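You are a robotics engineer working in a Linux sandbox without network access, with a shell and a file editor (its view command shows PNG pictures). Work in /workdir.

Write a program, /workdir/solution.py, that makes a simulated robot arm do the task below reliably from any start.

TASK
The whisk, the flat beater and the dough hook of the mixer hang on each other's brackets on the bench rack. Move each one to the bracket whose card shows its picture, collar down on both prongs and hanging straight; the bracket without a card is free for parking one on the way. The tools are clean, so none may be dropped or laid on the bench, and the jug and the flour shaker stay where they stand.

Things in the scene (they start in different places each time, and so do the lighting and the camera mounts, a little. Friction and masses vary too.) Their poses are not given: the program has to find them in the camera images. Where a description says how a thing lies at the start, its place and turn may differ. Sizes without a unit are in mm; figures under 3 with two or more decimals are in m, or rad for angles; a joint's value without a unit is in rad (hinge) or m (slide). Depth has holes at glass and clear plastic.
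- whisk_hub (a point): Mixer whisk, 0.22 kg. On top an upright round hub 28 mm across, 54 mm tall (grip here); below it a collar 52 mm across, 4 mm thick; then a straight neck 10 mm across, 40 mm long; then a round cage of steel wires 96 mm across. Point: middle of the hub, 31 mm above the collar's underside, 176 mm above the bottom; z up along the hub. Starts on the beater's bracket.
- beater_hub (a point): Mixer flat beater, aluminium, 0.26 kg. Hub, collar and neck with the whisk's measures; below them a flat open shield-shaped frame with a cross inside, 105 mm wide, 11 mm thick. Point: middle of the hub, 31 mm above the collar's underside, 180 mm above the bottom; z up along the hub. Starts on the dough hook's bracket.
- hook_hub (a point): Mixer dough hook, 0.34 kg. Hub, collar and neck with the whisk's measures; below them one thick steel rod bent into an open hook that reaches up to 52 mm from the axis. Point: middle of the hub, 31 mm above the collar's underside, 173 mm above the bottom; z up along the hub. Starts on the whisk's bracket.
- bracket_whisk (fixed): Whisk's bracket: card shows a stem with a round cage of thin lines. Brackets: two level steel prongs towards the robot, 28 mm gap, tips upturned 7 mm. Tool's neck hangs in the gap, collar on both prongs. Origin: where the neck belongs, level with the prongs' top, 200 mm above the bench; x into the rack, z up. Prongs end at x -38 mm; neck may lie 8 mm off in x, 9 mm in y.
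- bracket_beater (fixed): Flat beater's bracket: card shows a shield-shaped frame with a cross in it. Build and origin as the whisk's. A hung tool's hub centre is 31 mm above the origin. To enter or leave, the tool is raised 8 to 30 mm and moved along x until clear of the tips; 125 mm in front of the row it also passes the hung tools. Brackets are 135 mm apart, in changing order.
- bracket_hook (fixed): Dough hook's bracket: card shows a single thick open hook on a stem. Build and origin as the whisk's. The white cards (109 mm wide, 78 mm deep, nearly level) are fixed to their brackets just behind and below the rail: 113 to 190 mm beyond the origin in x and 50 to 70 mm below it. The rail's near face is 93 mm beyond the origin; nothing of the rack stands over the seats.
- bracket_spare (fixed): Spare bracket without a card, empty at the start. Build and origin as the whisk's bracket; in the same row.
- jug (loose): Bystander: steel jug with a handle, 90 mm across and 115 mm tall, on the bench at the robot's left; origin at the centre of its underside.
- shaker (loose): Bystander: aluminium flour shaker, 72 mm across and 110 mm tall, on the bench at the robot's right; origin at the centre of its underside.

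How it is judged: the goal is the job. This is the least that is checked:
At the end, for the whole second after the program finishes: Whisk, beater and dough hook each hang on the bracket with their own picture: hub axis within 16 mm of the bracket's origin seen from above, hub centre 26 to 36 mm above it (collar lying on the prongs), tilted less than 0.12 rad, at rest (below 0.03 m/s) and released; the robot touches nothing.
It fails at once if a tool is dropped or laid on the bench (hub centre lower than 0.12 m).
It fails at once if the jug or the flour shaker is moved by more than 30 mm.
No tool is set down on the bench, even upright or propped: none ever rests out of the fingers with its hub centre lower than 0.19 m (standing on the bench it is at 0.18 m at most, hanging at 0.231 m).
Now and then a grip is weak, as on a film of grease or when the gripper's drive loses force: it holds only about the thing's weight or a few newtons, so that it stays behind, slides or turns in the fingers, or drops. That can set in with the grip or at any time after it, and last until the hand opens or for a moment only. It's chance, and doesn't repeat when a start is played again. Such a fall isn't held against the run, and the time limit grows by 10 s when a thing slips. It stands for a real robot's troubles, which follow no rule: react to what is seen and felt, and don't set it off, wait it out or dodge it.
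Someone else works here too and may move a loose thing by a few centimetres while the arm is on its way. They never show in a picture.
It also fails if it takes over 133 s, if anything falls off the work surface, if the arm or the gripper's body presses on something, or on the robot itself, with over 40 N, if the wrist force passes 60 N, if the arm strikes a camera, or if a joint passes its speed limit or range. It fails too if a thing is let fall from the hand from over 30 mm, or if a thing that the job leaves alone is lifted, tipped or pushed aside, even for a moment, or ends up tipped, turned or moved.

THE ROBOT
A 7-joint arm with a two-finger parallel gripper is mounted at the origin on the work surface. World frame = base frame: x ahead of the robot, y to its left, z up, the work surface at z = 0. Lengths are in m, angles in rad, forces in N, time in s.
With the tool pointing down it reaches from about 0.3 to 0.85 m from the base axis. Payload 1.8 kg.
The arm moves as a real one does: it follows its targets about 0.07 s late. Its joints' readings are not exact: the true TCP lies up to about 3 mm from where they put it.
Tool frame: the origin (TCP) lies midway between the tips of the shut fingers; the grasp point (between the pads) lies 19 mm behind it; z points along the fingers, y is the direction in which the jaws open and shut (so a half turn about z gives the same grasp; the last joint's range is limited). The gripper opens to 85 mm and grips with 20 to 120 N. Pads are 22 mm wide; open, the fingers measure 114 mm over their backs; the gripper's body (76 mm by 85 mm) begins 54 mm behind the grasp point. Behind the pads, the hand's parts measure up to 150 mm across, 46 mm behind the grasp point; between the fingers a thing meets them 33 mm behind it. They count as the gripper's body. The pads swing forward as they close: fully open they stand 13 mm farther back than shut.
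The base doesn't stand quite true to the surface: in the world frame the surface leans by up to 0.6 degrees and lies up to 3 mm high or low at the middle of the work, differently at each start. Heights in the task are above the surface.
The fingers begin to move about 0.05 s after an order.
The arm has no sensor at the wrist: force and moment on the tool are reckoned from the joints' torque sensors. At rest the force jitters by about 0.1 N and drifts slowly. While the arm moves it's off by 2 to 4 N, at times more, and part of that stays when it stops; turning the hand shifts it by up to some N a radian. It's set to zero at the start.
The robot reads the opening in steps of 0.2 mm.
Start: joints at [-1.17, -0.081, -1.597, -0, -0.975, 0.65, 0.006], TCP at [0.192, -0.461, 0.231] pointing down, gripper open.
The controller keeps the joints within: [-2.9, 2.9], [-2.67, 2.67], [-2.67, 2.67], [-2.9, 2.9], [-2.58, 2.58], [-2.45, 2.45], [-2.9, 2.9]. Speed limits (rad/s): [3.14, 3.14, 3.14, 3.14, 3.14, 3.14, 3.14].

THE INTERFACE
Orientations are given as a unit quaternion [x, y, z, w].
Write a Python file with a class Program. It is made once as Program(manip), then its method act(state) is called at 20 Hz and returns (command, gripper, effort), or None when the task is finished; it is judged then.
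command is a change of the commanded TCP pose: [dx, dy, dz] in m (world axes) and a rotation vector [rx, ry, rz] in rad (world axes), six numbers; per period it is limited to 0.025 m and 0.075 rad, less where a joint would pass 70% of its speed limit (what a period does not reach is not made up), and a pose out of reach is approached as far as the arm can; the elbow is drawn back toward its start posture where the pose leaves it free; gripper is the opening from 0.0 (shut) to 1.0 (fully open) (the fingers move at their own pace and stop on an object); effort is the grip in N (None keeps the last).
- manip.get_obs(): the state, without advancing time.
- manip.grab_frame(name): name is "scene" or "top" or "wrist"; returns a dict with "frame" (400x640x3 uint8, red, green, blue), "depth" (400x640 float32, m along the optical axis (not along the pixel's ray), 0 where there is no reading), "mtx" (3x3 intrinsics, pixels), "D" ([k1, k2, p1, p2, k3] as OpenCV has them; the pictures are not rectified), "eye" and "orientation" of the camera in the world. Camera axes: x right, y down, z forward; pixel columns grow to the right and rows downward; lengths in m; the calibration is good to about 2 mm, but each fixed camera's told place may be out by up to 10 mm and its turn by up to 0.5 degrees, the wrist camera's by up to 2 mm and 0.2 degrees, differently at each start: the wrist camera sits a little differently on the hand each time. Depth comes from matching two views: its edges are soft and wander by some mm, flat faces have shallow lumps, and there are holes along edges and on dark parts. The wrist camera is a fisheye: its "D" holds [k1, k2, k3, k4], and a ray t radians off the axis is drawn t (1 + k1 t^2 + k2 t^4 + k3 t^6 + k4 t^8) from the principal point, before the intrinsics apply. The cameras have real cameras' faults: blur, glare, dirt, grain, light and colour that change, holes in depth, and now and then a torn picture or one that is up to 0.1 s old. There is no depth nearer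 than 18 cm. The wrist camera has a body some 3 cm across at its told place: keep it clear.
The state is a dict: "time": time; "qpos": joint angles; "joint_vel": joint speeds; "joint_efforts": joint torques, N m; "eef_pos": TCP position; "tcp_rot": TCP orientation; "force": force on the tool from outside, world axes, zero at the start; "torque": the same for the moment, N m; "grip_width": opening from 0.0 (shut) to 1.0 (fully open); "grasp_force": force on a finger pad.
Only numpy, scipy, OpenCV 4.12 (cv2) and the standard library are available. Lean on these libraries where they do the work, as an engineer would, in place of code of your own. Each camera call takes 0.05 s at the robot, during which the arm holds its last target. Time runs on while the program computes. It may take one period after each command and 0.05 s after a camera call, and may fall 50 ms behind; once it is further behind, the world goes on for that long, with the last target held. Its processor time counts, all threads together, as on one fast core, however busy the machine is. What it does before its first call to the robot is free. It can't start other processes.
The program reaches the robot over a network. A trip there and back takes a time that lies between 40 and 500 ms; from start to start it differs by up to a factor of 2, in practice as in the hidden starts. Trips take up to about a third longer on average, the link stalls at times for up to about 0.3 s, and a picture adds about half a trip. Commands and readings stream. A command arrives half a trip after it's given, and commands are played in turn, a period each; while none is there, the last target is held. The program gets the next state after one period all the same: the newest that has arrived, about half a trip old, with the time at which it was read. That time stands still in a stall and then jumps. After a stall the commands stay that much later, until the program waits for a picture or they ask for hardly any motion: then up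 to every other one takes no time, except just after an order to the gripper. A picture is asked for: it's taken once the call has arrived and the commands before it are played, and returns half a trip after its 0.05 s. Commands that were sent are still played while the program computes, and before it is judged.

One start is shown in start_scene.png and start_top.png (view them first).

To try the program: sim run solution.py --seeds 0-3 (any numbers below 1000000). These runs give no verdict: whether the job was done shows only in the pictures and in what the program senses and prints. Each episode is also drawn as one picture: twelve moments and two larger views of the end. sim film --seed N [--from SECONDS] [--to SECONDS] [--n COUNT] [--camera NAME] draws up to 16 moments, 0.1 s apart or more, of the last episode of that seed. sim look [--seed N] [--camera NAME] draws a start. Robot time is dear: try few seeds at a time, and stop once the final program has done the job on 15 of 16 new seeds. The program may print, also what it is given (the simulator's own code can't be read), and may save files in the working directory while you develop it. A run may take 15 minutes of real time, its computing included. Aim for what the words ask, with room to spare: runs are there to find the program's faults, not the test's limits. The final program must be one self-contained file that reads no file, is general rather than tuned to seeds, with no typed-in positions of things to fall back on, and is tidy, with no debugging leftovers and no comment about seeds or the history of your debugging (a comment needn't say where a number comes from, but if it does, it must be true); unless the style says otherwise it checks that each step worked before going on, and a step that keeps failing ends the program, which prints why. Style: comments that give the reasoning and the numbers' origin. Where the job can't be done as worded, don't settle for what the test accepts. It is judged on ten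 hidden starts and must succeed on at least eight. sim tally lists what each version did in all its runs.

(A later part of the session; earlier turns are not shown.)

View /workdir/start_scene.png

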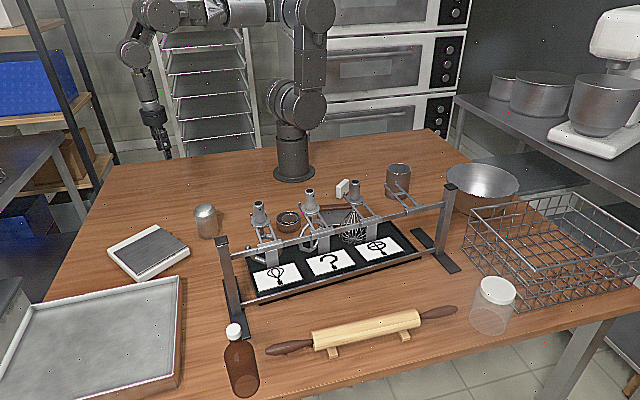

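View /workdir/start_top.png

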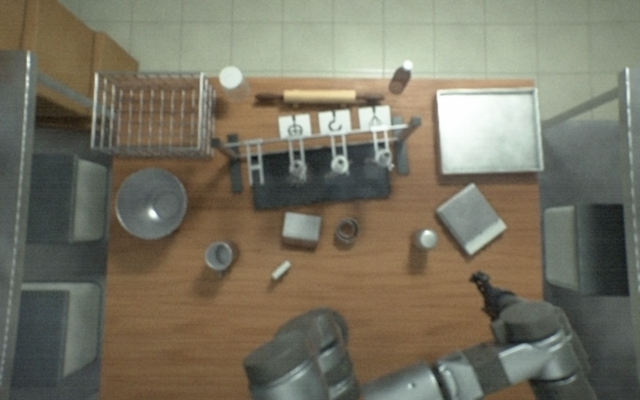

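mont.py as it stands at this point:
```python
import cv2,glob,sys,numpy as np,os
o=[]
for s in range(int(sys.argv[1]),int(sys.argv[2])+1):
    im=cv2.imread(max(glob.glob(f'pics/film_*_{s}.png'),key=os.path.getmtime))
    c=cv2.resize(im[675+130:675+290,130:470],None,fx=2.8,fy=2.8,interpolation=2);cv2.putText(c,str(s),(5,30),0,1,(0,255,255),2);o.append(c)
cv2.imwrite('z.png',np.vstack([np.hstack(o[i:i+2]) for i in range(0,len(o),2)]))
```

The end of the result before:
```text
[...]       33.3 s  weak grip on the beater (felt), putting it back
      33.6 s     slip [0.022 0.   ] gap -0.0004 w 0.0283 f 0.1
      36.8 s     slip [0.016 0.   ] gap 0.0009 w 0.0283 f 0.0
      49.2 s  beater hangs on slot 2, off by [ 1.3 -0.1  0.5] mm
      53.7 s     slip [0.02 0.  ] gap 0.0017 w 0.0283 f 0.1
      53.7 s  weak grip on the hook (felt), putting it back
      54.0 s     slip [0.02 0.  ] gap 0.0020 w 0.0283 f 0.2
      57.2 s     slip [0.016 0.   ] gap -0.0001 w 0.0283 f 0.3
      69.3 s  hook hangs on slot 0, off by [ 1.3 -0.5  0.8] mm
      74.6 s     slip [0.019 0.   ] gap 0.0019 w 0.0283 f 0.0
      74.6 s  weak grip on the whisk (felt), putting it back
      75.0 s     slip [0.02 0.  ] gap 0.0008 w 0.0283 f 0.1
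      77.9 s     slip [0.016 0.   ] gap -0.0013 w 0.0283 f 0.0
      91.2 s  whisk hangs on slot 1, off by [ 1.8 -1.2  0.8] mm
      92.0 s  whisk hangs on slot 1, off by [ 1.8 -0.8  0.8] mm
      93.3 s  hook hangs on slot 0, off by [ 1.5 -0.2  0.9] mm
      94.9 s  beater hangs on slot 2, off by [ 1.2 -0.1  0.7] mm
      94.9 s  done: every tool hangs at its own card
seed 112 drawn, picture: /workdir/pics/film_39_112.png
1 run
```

```bash
cd /workdir; cat > summ.py <<'E'
import sys,re
for b in re.split(r'(?m)^(?=seed \d+: )',open(sys.argv[1]).read())[1:]:
    L=b.splitlines();h=[l for l in L if 'hangs on' in l]
    off=[abs(float(x)) for l in h[-3:] for x in re.search(r'\[(.*)\]',l).group(1).split()]
    print(L[0][:26],L[1].split(': ',1)[1],'max off',max(off,default=None))
    for l in L[3:]:
        if not re.search('hangs on|drawn| run$',l): print(l)
E
sim run solution.py --seeds 200-207 > c.log; python3 summ.py c.log; python3 mont.py 200 207
```

View /workdir/z.png

```text
seed 200: ran (68.33 s, 0. {'wrist_N': 6.83, 'joint_speed': 0.3} max off 2.7
       5.6 s  rack at [ 0.55  -0.016  0.205], cards on slots {'beater': 0, 'hook': 3, 'whisk': 2}
      22.2 s  weak grip on the hook (felt), putting it back
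      67.0 s  done: every tool hangs at its own card
seed 201: ran (57.47 s, 0. {'wrist_N': 6.56, 'joint_speed': 0.26} max off 1.7
       5.6 s  rack at [ 0.626 -0.046  0.199], cards on slots {'whisk': 0, 'beater': 3, 'hook': 2}
      56.1 s  done: every tool hangs at its own card
seed 202: ran (57.13 s, 0. {'wrist_N': 7.79, 'joint_speed': 0.34} max off 2.7
       5.6 s  rack at [0.541 0.04  0.198], cards on slots {'hook': 0, 'beater': 3, 'whisk': 2}
      55.8 s  done: every tool hangs at its own card
seed 203: ran (58.83 s, 0. {'wrist_N': 8.6, 'joint_speed': 0.34} max off 1.2
       5.5 s  rack at [ 0.544 -0.043  0.202], cards on slots {'hook': 0, 'beater': 3, 'whisk': 2}
      57.5 s  done: every tool hangs at its own card
seed 204: ran (73.27 s, 0. {'wrist_N': 8.05, 'joint_speed': 0.33} max off 1.4
       5.5 s  rack at [0.563 0.005 0.202], cards on slots {'whisk': 0, 'hook': 3, 'beater': 2}
      33.4 s  weak grip on the hook (felt), putting it back
      40.8 s  weak grip on the hook (felt), putting it back
      71.9 s  done: every tool hangs at its own card
seed 205: ran (59.46 s, 0. {'wrist_N': 7.27, 'joint_speed': 0.3} max off 2.2
       5.5 s  rack at [ 0.599 -0.024  0.203], cards on slots {'hook': 0, 'beater': 1, 'whisk': 2}
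      58.1 s  done: every tool hangs at its own card
seed 206: ran (65.88 s, 0. {'wrist_N': 5.23, 'joint_speed': 0.37} max off 1.6
       5.8 s  rack at [ 0.509 -0.017  0.198], cards on slots {'whisk': 0, 'beater': 1, 'hook': 3}
      46.3 s  weak grip on the beater (felt), putting it back
      64.5 s  done: every tool hangs at its own card
seed 207: ran (64.28 s, 0. {'wrist_N': 13.58, 'joint_speed': 0.28} max off 2.5
       5.9 s  rack at [0.634 0.008 0.203], cards on slots {'beater': 0, 'whisk': 1, 'hook': 2}
      21.1 s  weak grip on the hook (felt), putting it back
      62.9 s  done: every tool hangs at its own card
```

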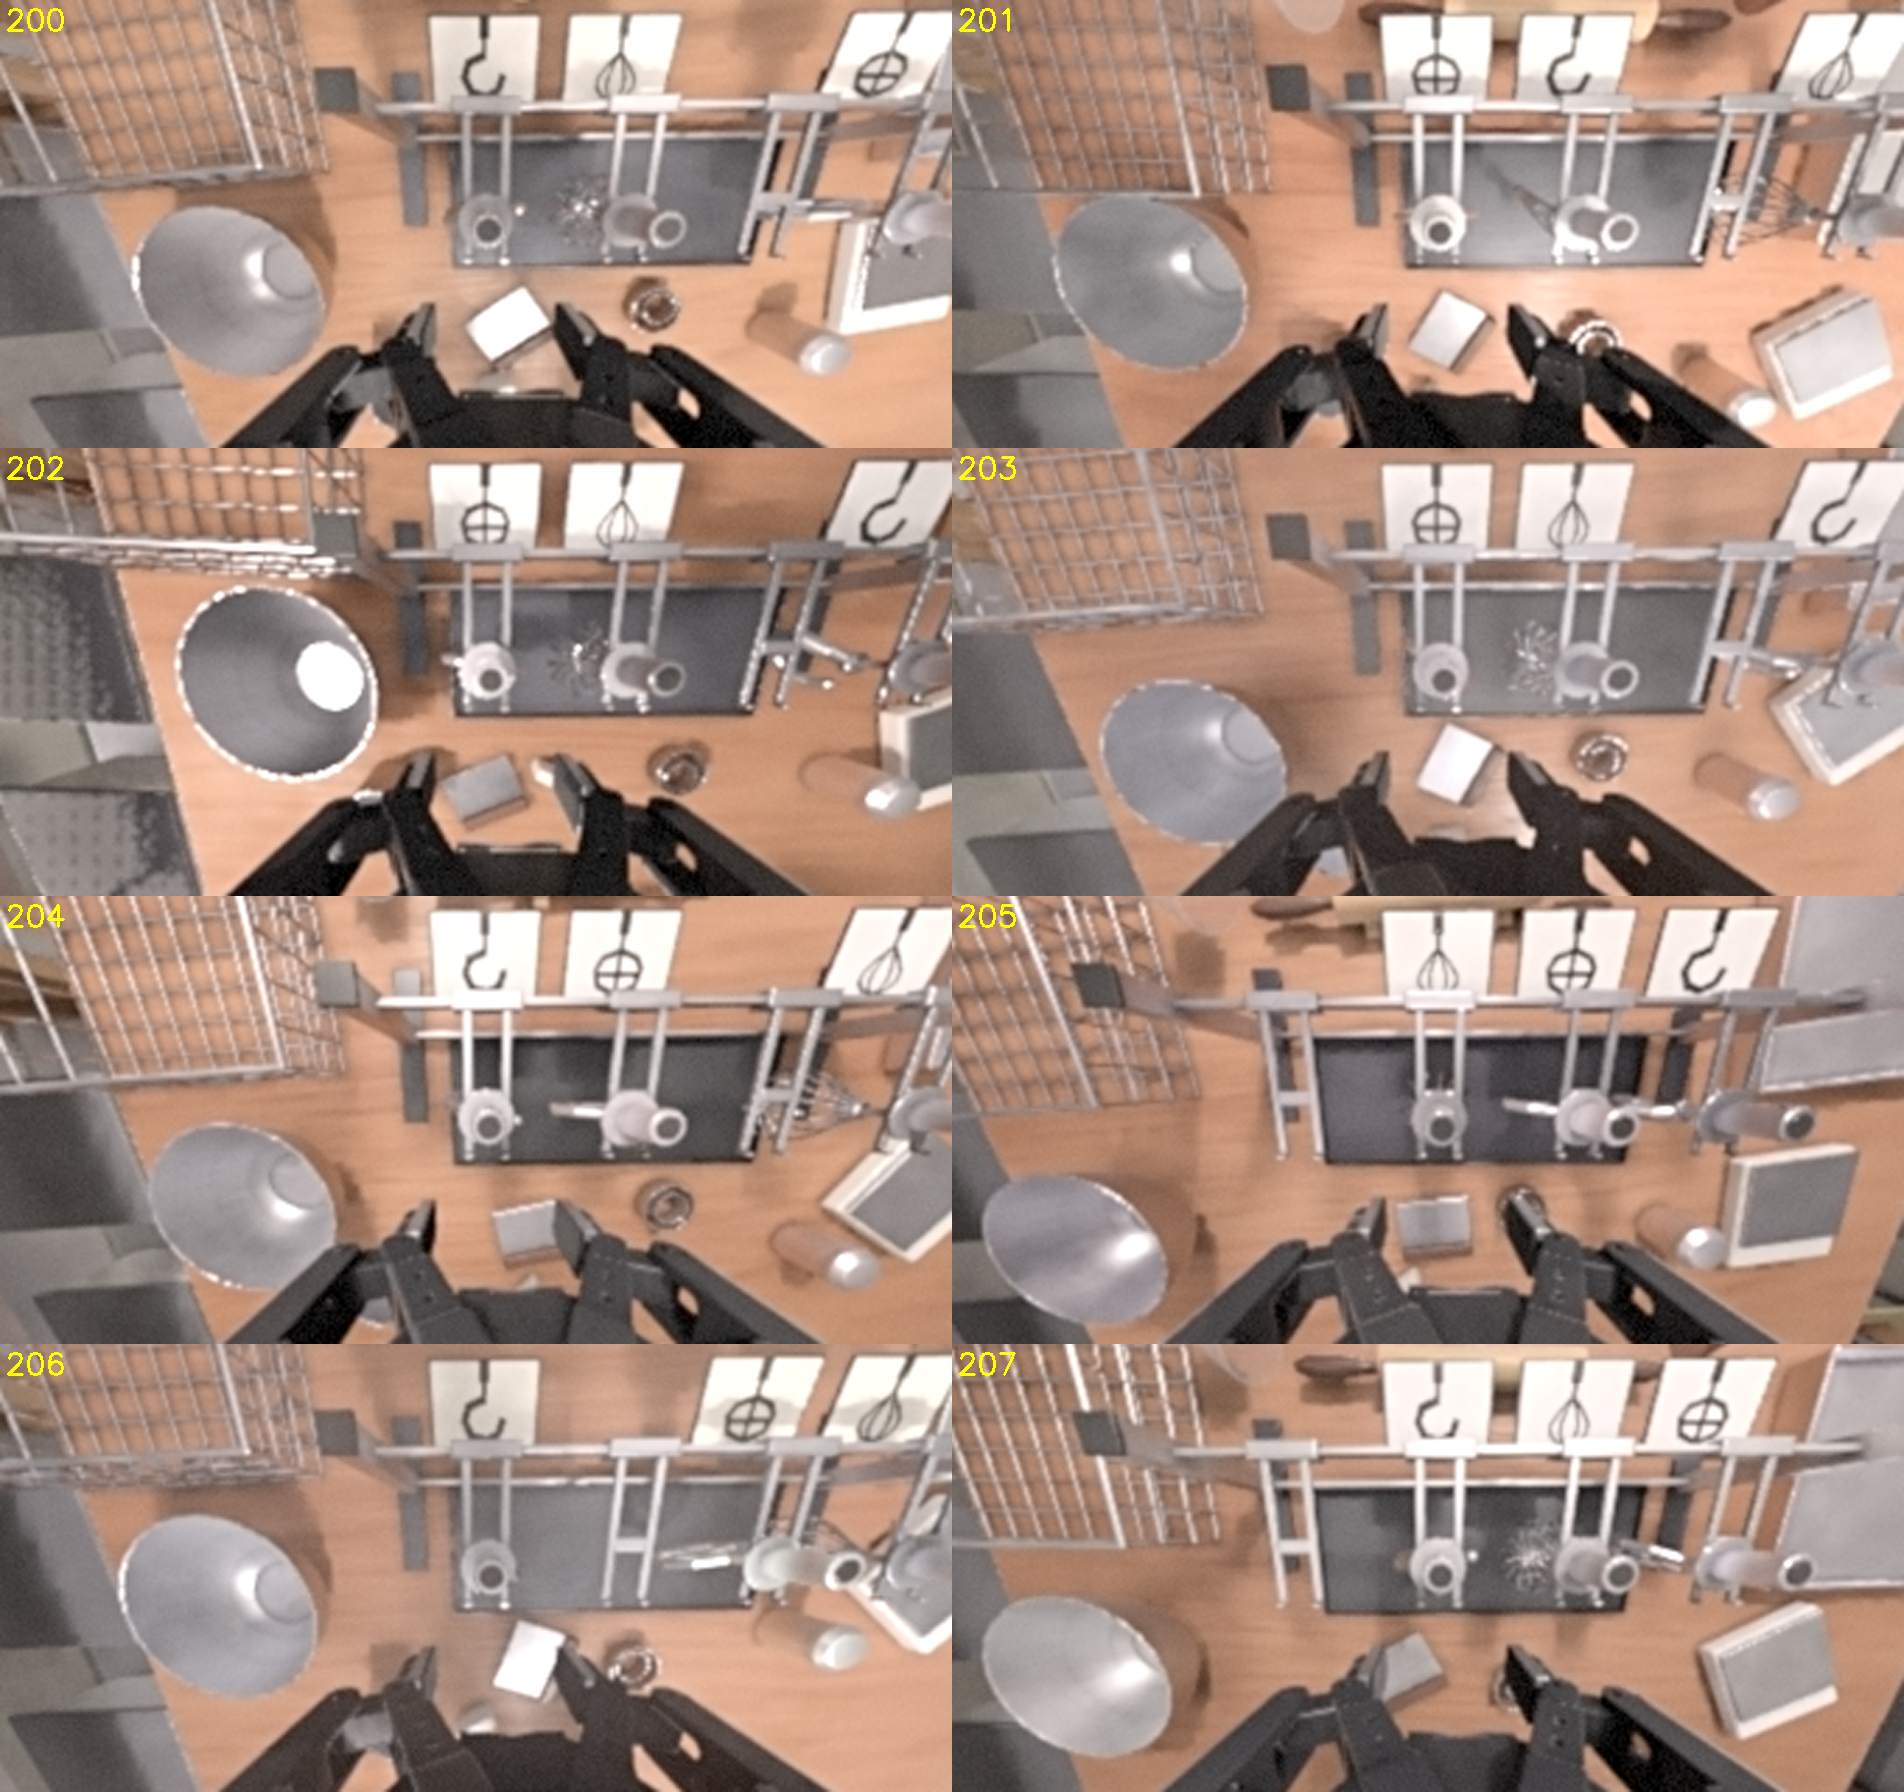

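```bash
cd /workdir; sim run solution.py --seeds 208-215 > d.log; python3 summ.py d.log; python3 mont.py 208 215; sim tally
```

View /workdir/z.png

```text
seed 208: ran (60.07 s, 0. {'wrist_N': 13.08, 'joint_speed': 0.31} max off 1.5
       5.8 s  rack at [0.594 0.005 0.203], cards on slots {'beater': 0, 'hook': 1, 'whisk': 3}
      58.7 s  done: every tool hangs at its own card
seed 209: ran (58.26 s, 0. {'wrist_N': 12.44, 'joint_speed': 0.29} max off 1.4
       6.0 s  rack at [0.597 0.064 0.203], cards on slots {'hook': 0, 'beater': 1, 'whisk': 3}
      56.9 s  done: every tool hangs at its own card
seed 210: ran (58.74 s, 0. {'wrist_N': 12.47, 'joint_speed': 0.34} max off 1.4
       5.7 s  rack at [ 0.549 -0.045  0.2  ], cards on slots {'hook': 0, 'beater': 3, 'whisk': 2}
      57.4 s  done: every tool hangs at its own card
seed 211: ran (68.45 s, 0. {'wrist_N': 13.04, 'joint_speed': 0.29} max off 2.2
       6.0 s  rack at [ 0.582 -0.047  0.2  ], cards on slots {'beater': 0, 'whisk': 1, 'hook': 3}
      47.9 s  weak grip on the beater (felt), putting it back
      67.1 s  done: every tool hangs at its own card
seed 212: ran (65.06 s, 0. {'wrist_N': 6.56, 'joint_speed': 0.29} max off 2.1
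       5.5 s  rack at [ 0.623 -0.024  0.207], cards on slots {'beater': 0, 'whisk': 1, 'hook': 2}
       9.7 s  weak grip on the beater (felt), putting it back
      63.7 s  done: every tool hangs at its own card
seed 213: ran (56.07 s, 0. {'wrist_N': 6.02, 'joint_speed': 0.3} max off 1.0
       5.4 s  rack at [ 0.603 -0.046  0.204], cards on slots {'beater': 0, 'whisk': 1, 'hook': 2}
      54.7 s  done: every tool hangs at its own card
seed 214: ran (57.53 s, 0. {'wrist_N': 6.85, 'joint_speed': 0.29} max off 0.8
       5.8 s  rack at [ 0.577 -0.01   0.203], cards on slots {'hook': 0, 'whisk': 3, 'beater': 2}
      56.2 s  done: every tool hangs at its own card
seed 215: ran (59.06 s, 0. {'wrist_N': 12.75, 'joint_speed': 0.27} max off 2.8
       5.8 s  rack at [ 0.62  -0.036  0.199], cards on slots {'whisk': 1, 'hook': 3, 'beater': 2}
      57.7 s  done: every tool hangs at its own card
version 1, probe0.py: 1 runs, on seeds 1; peak wrist force 1 N, highest fall 0 mm, largest shift of a thing to be left alone 0 mm
version 2, probe1.py: 3 runs, on seeds 1-3; peak wrist force 2 N, highest fall 0 mm, largest shift of a thing to be left alone 0 mm
version 3, probe2.py: 2 runs, on seeds 4-5; peak wrist force 13 N, highest fall 0 mm, largest shift of a thing to be left alone 0 mm
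version 4, dev.py: 10 runs, on seeds 6-15; peak wrist force 13 N, highest fall 0 mm, largest shift of a thing to be left alone 0 mm
version 5, drop.py: 1 runs, on seeds 16; peak wrist force 7 N, highest fall 60 mm, largest shift of a thing to be left alone 10 mm
version 6, inj.py: 2 runs, on seeds 17-18; peak wrist force 23 N, highest fall 78 mm, largest shift of a thing to be left alone 8 mm
version 7, inj.py: 1 runs, on seeds 17; peak wrist force 19 N, highest fall 0 mm, largest shift of a thing to be left alone 0 mm
version 8, solution.py: 16 runs, on seeds 100-115; peak wrist force 12 N, highest fall 0 mm, largest shift of a thing to be left alone 0 mm
version 9, dev.py: 2 runs, on seeds 111-112; peak wrist force 8 N, highest fall 0 mm, largest shift of a thing to be left alone 0 mm
version 10, inj.py: 1 runs, on seeds 112; peak wrist force 8 N, highest fall 0 mm, largest shift of a thing to be left alone 0 mm
version 11, solution.py as it stands: 16 runs, on seeds 200-215; peak wrist force 14 N, highest fall 0 mm, largest shift of a thing to be left alone 0 mm
```

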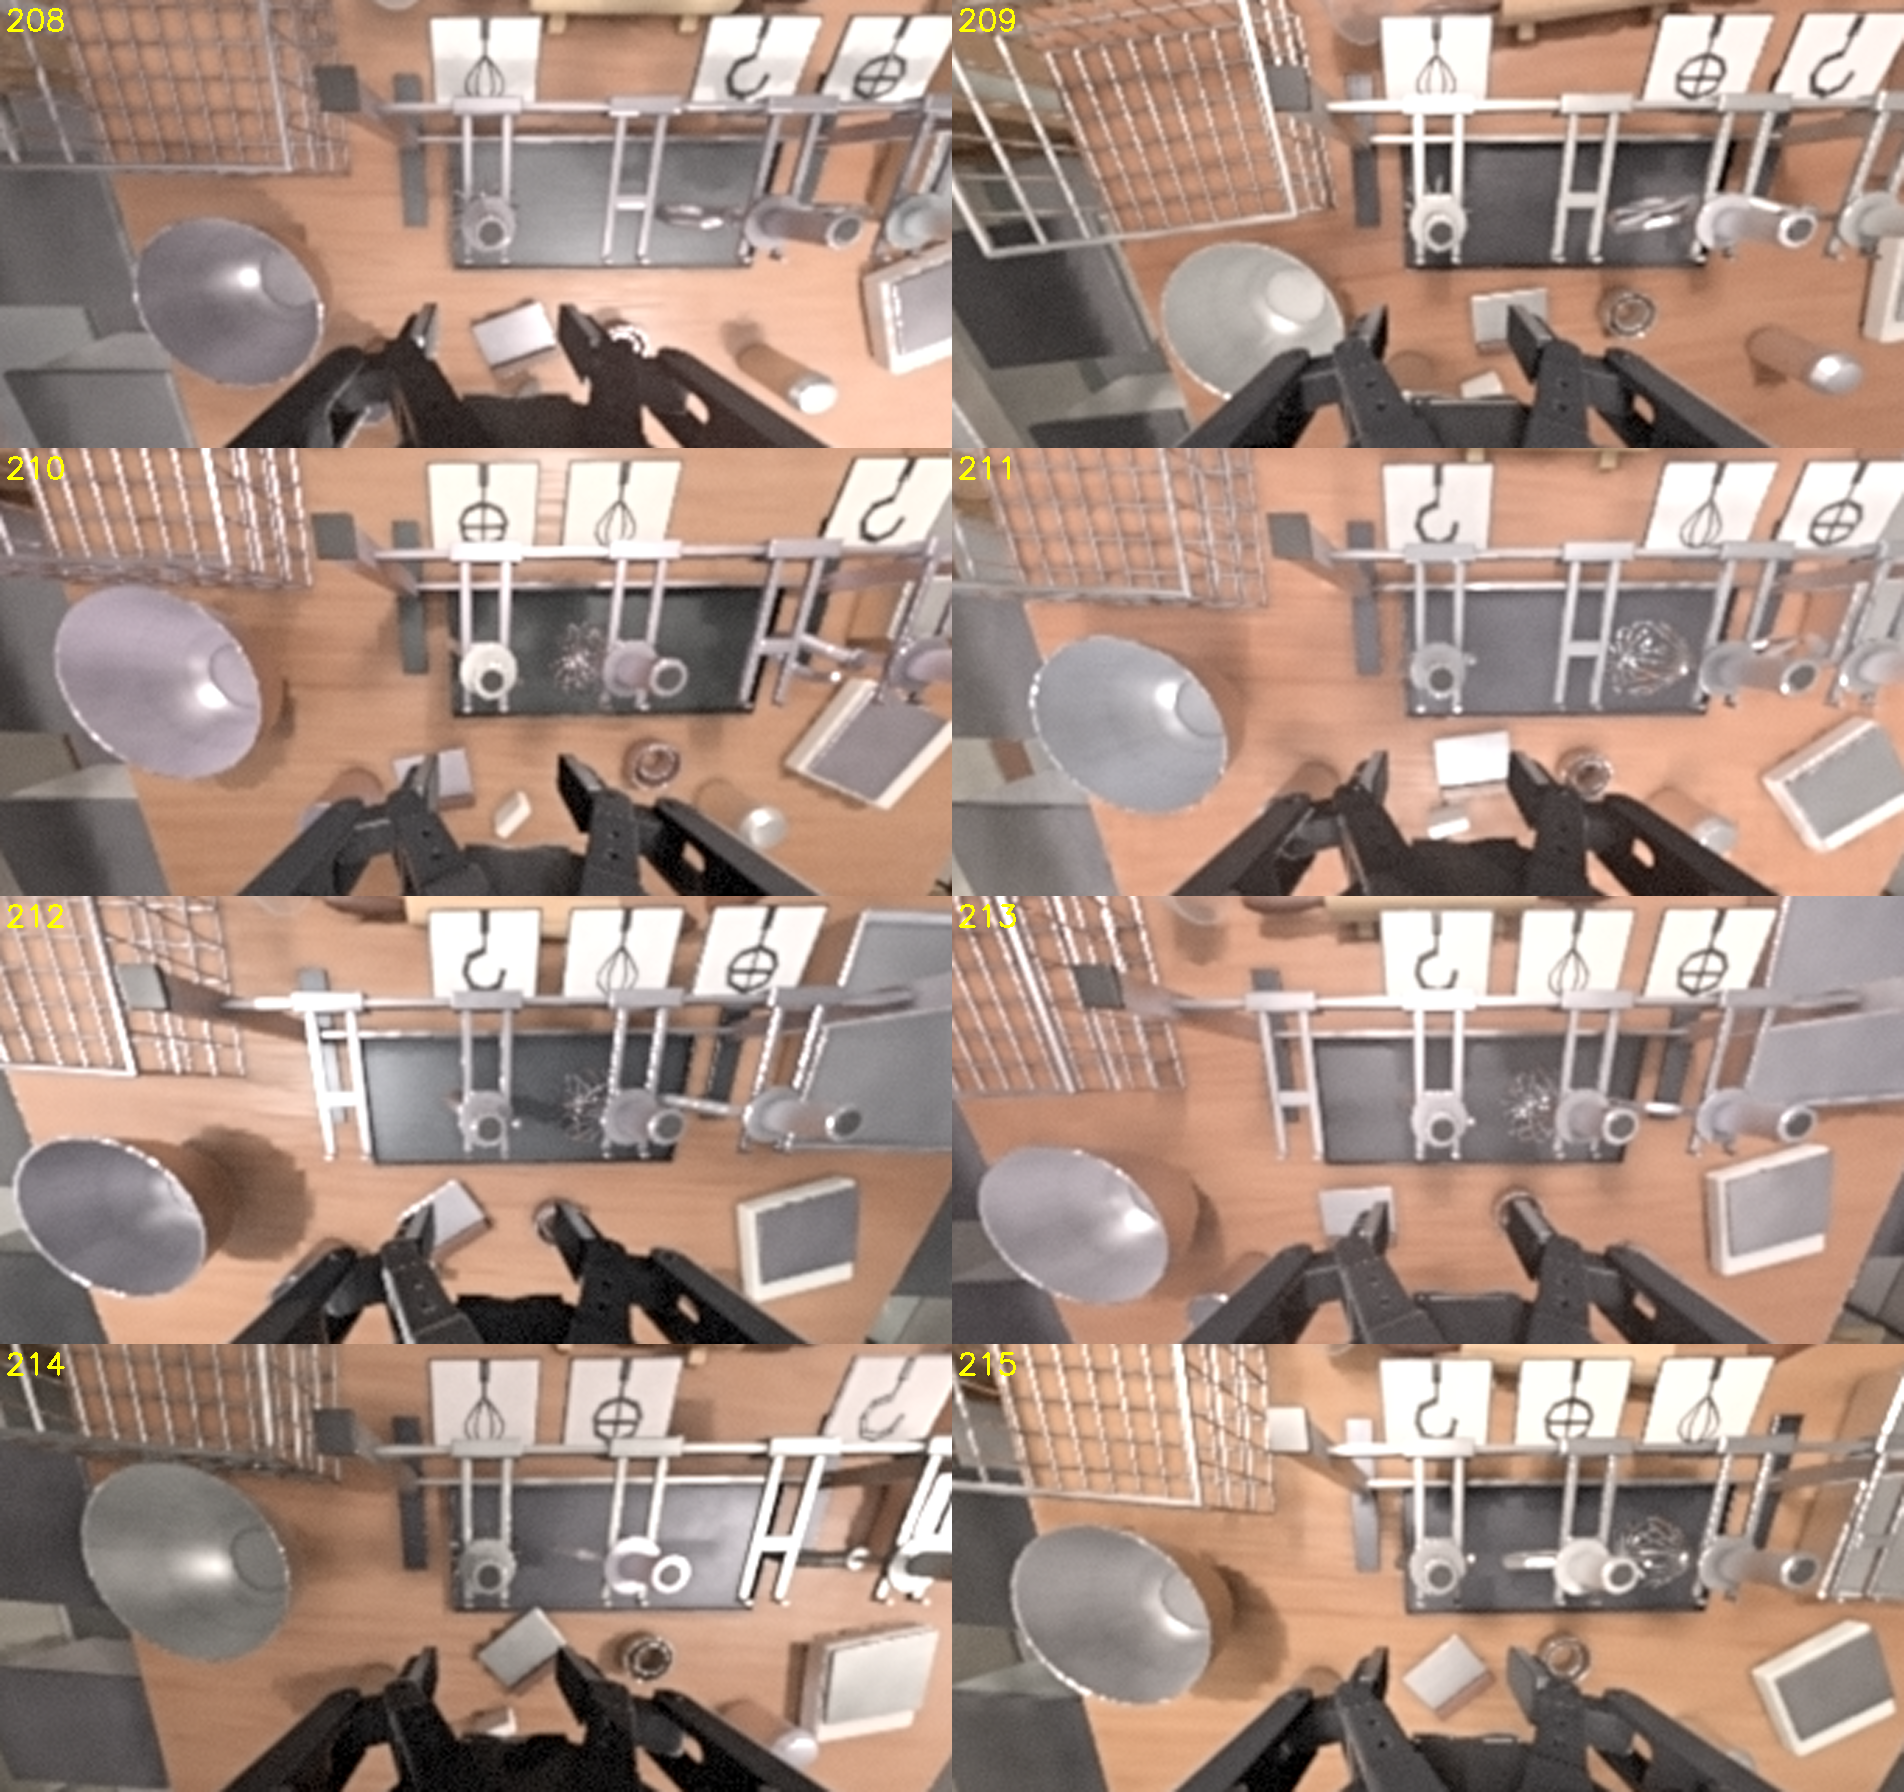

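```bash
cd /workdir; rm -rf data __pycache__ probe?.py per.py t.py u.py v.py v1.py scan.py dev*.py drop.py inj.py mont.py summ.py z.png ?.log; ls; sim tally solution.py | tail -1
```

```text
pics
solution.py
start_scene.png
start_top.png
version 11, solution.py as it stands: 16 runs, on seeds 200-215; peak wrist force 14 N, highest fall 0 mm, largest shift of a thing to be left alone 0 mm
```

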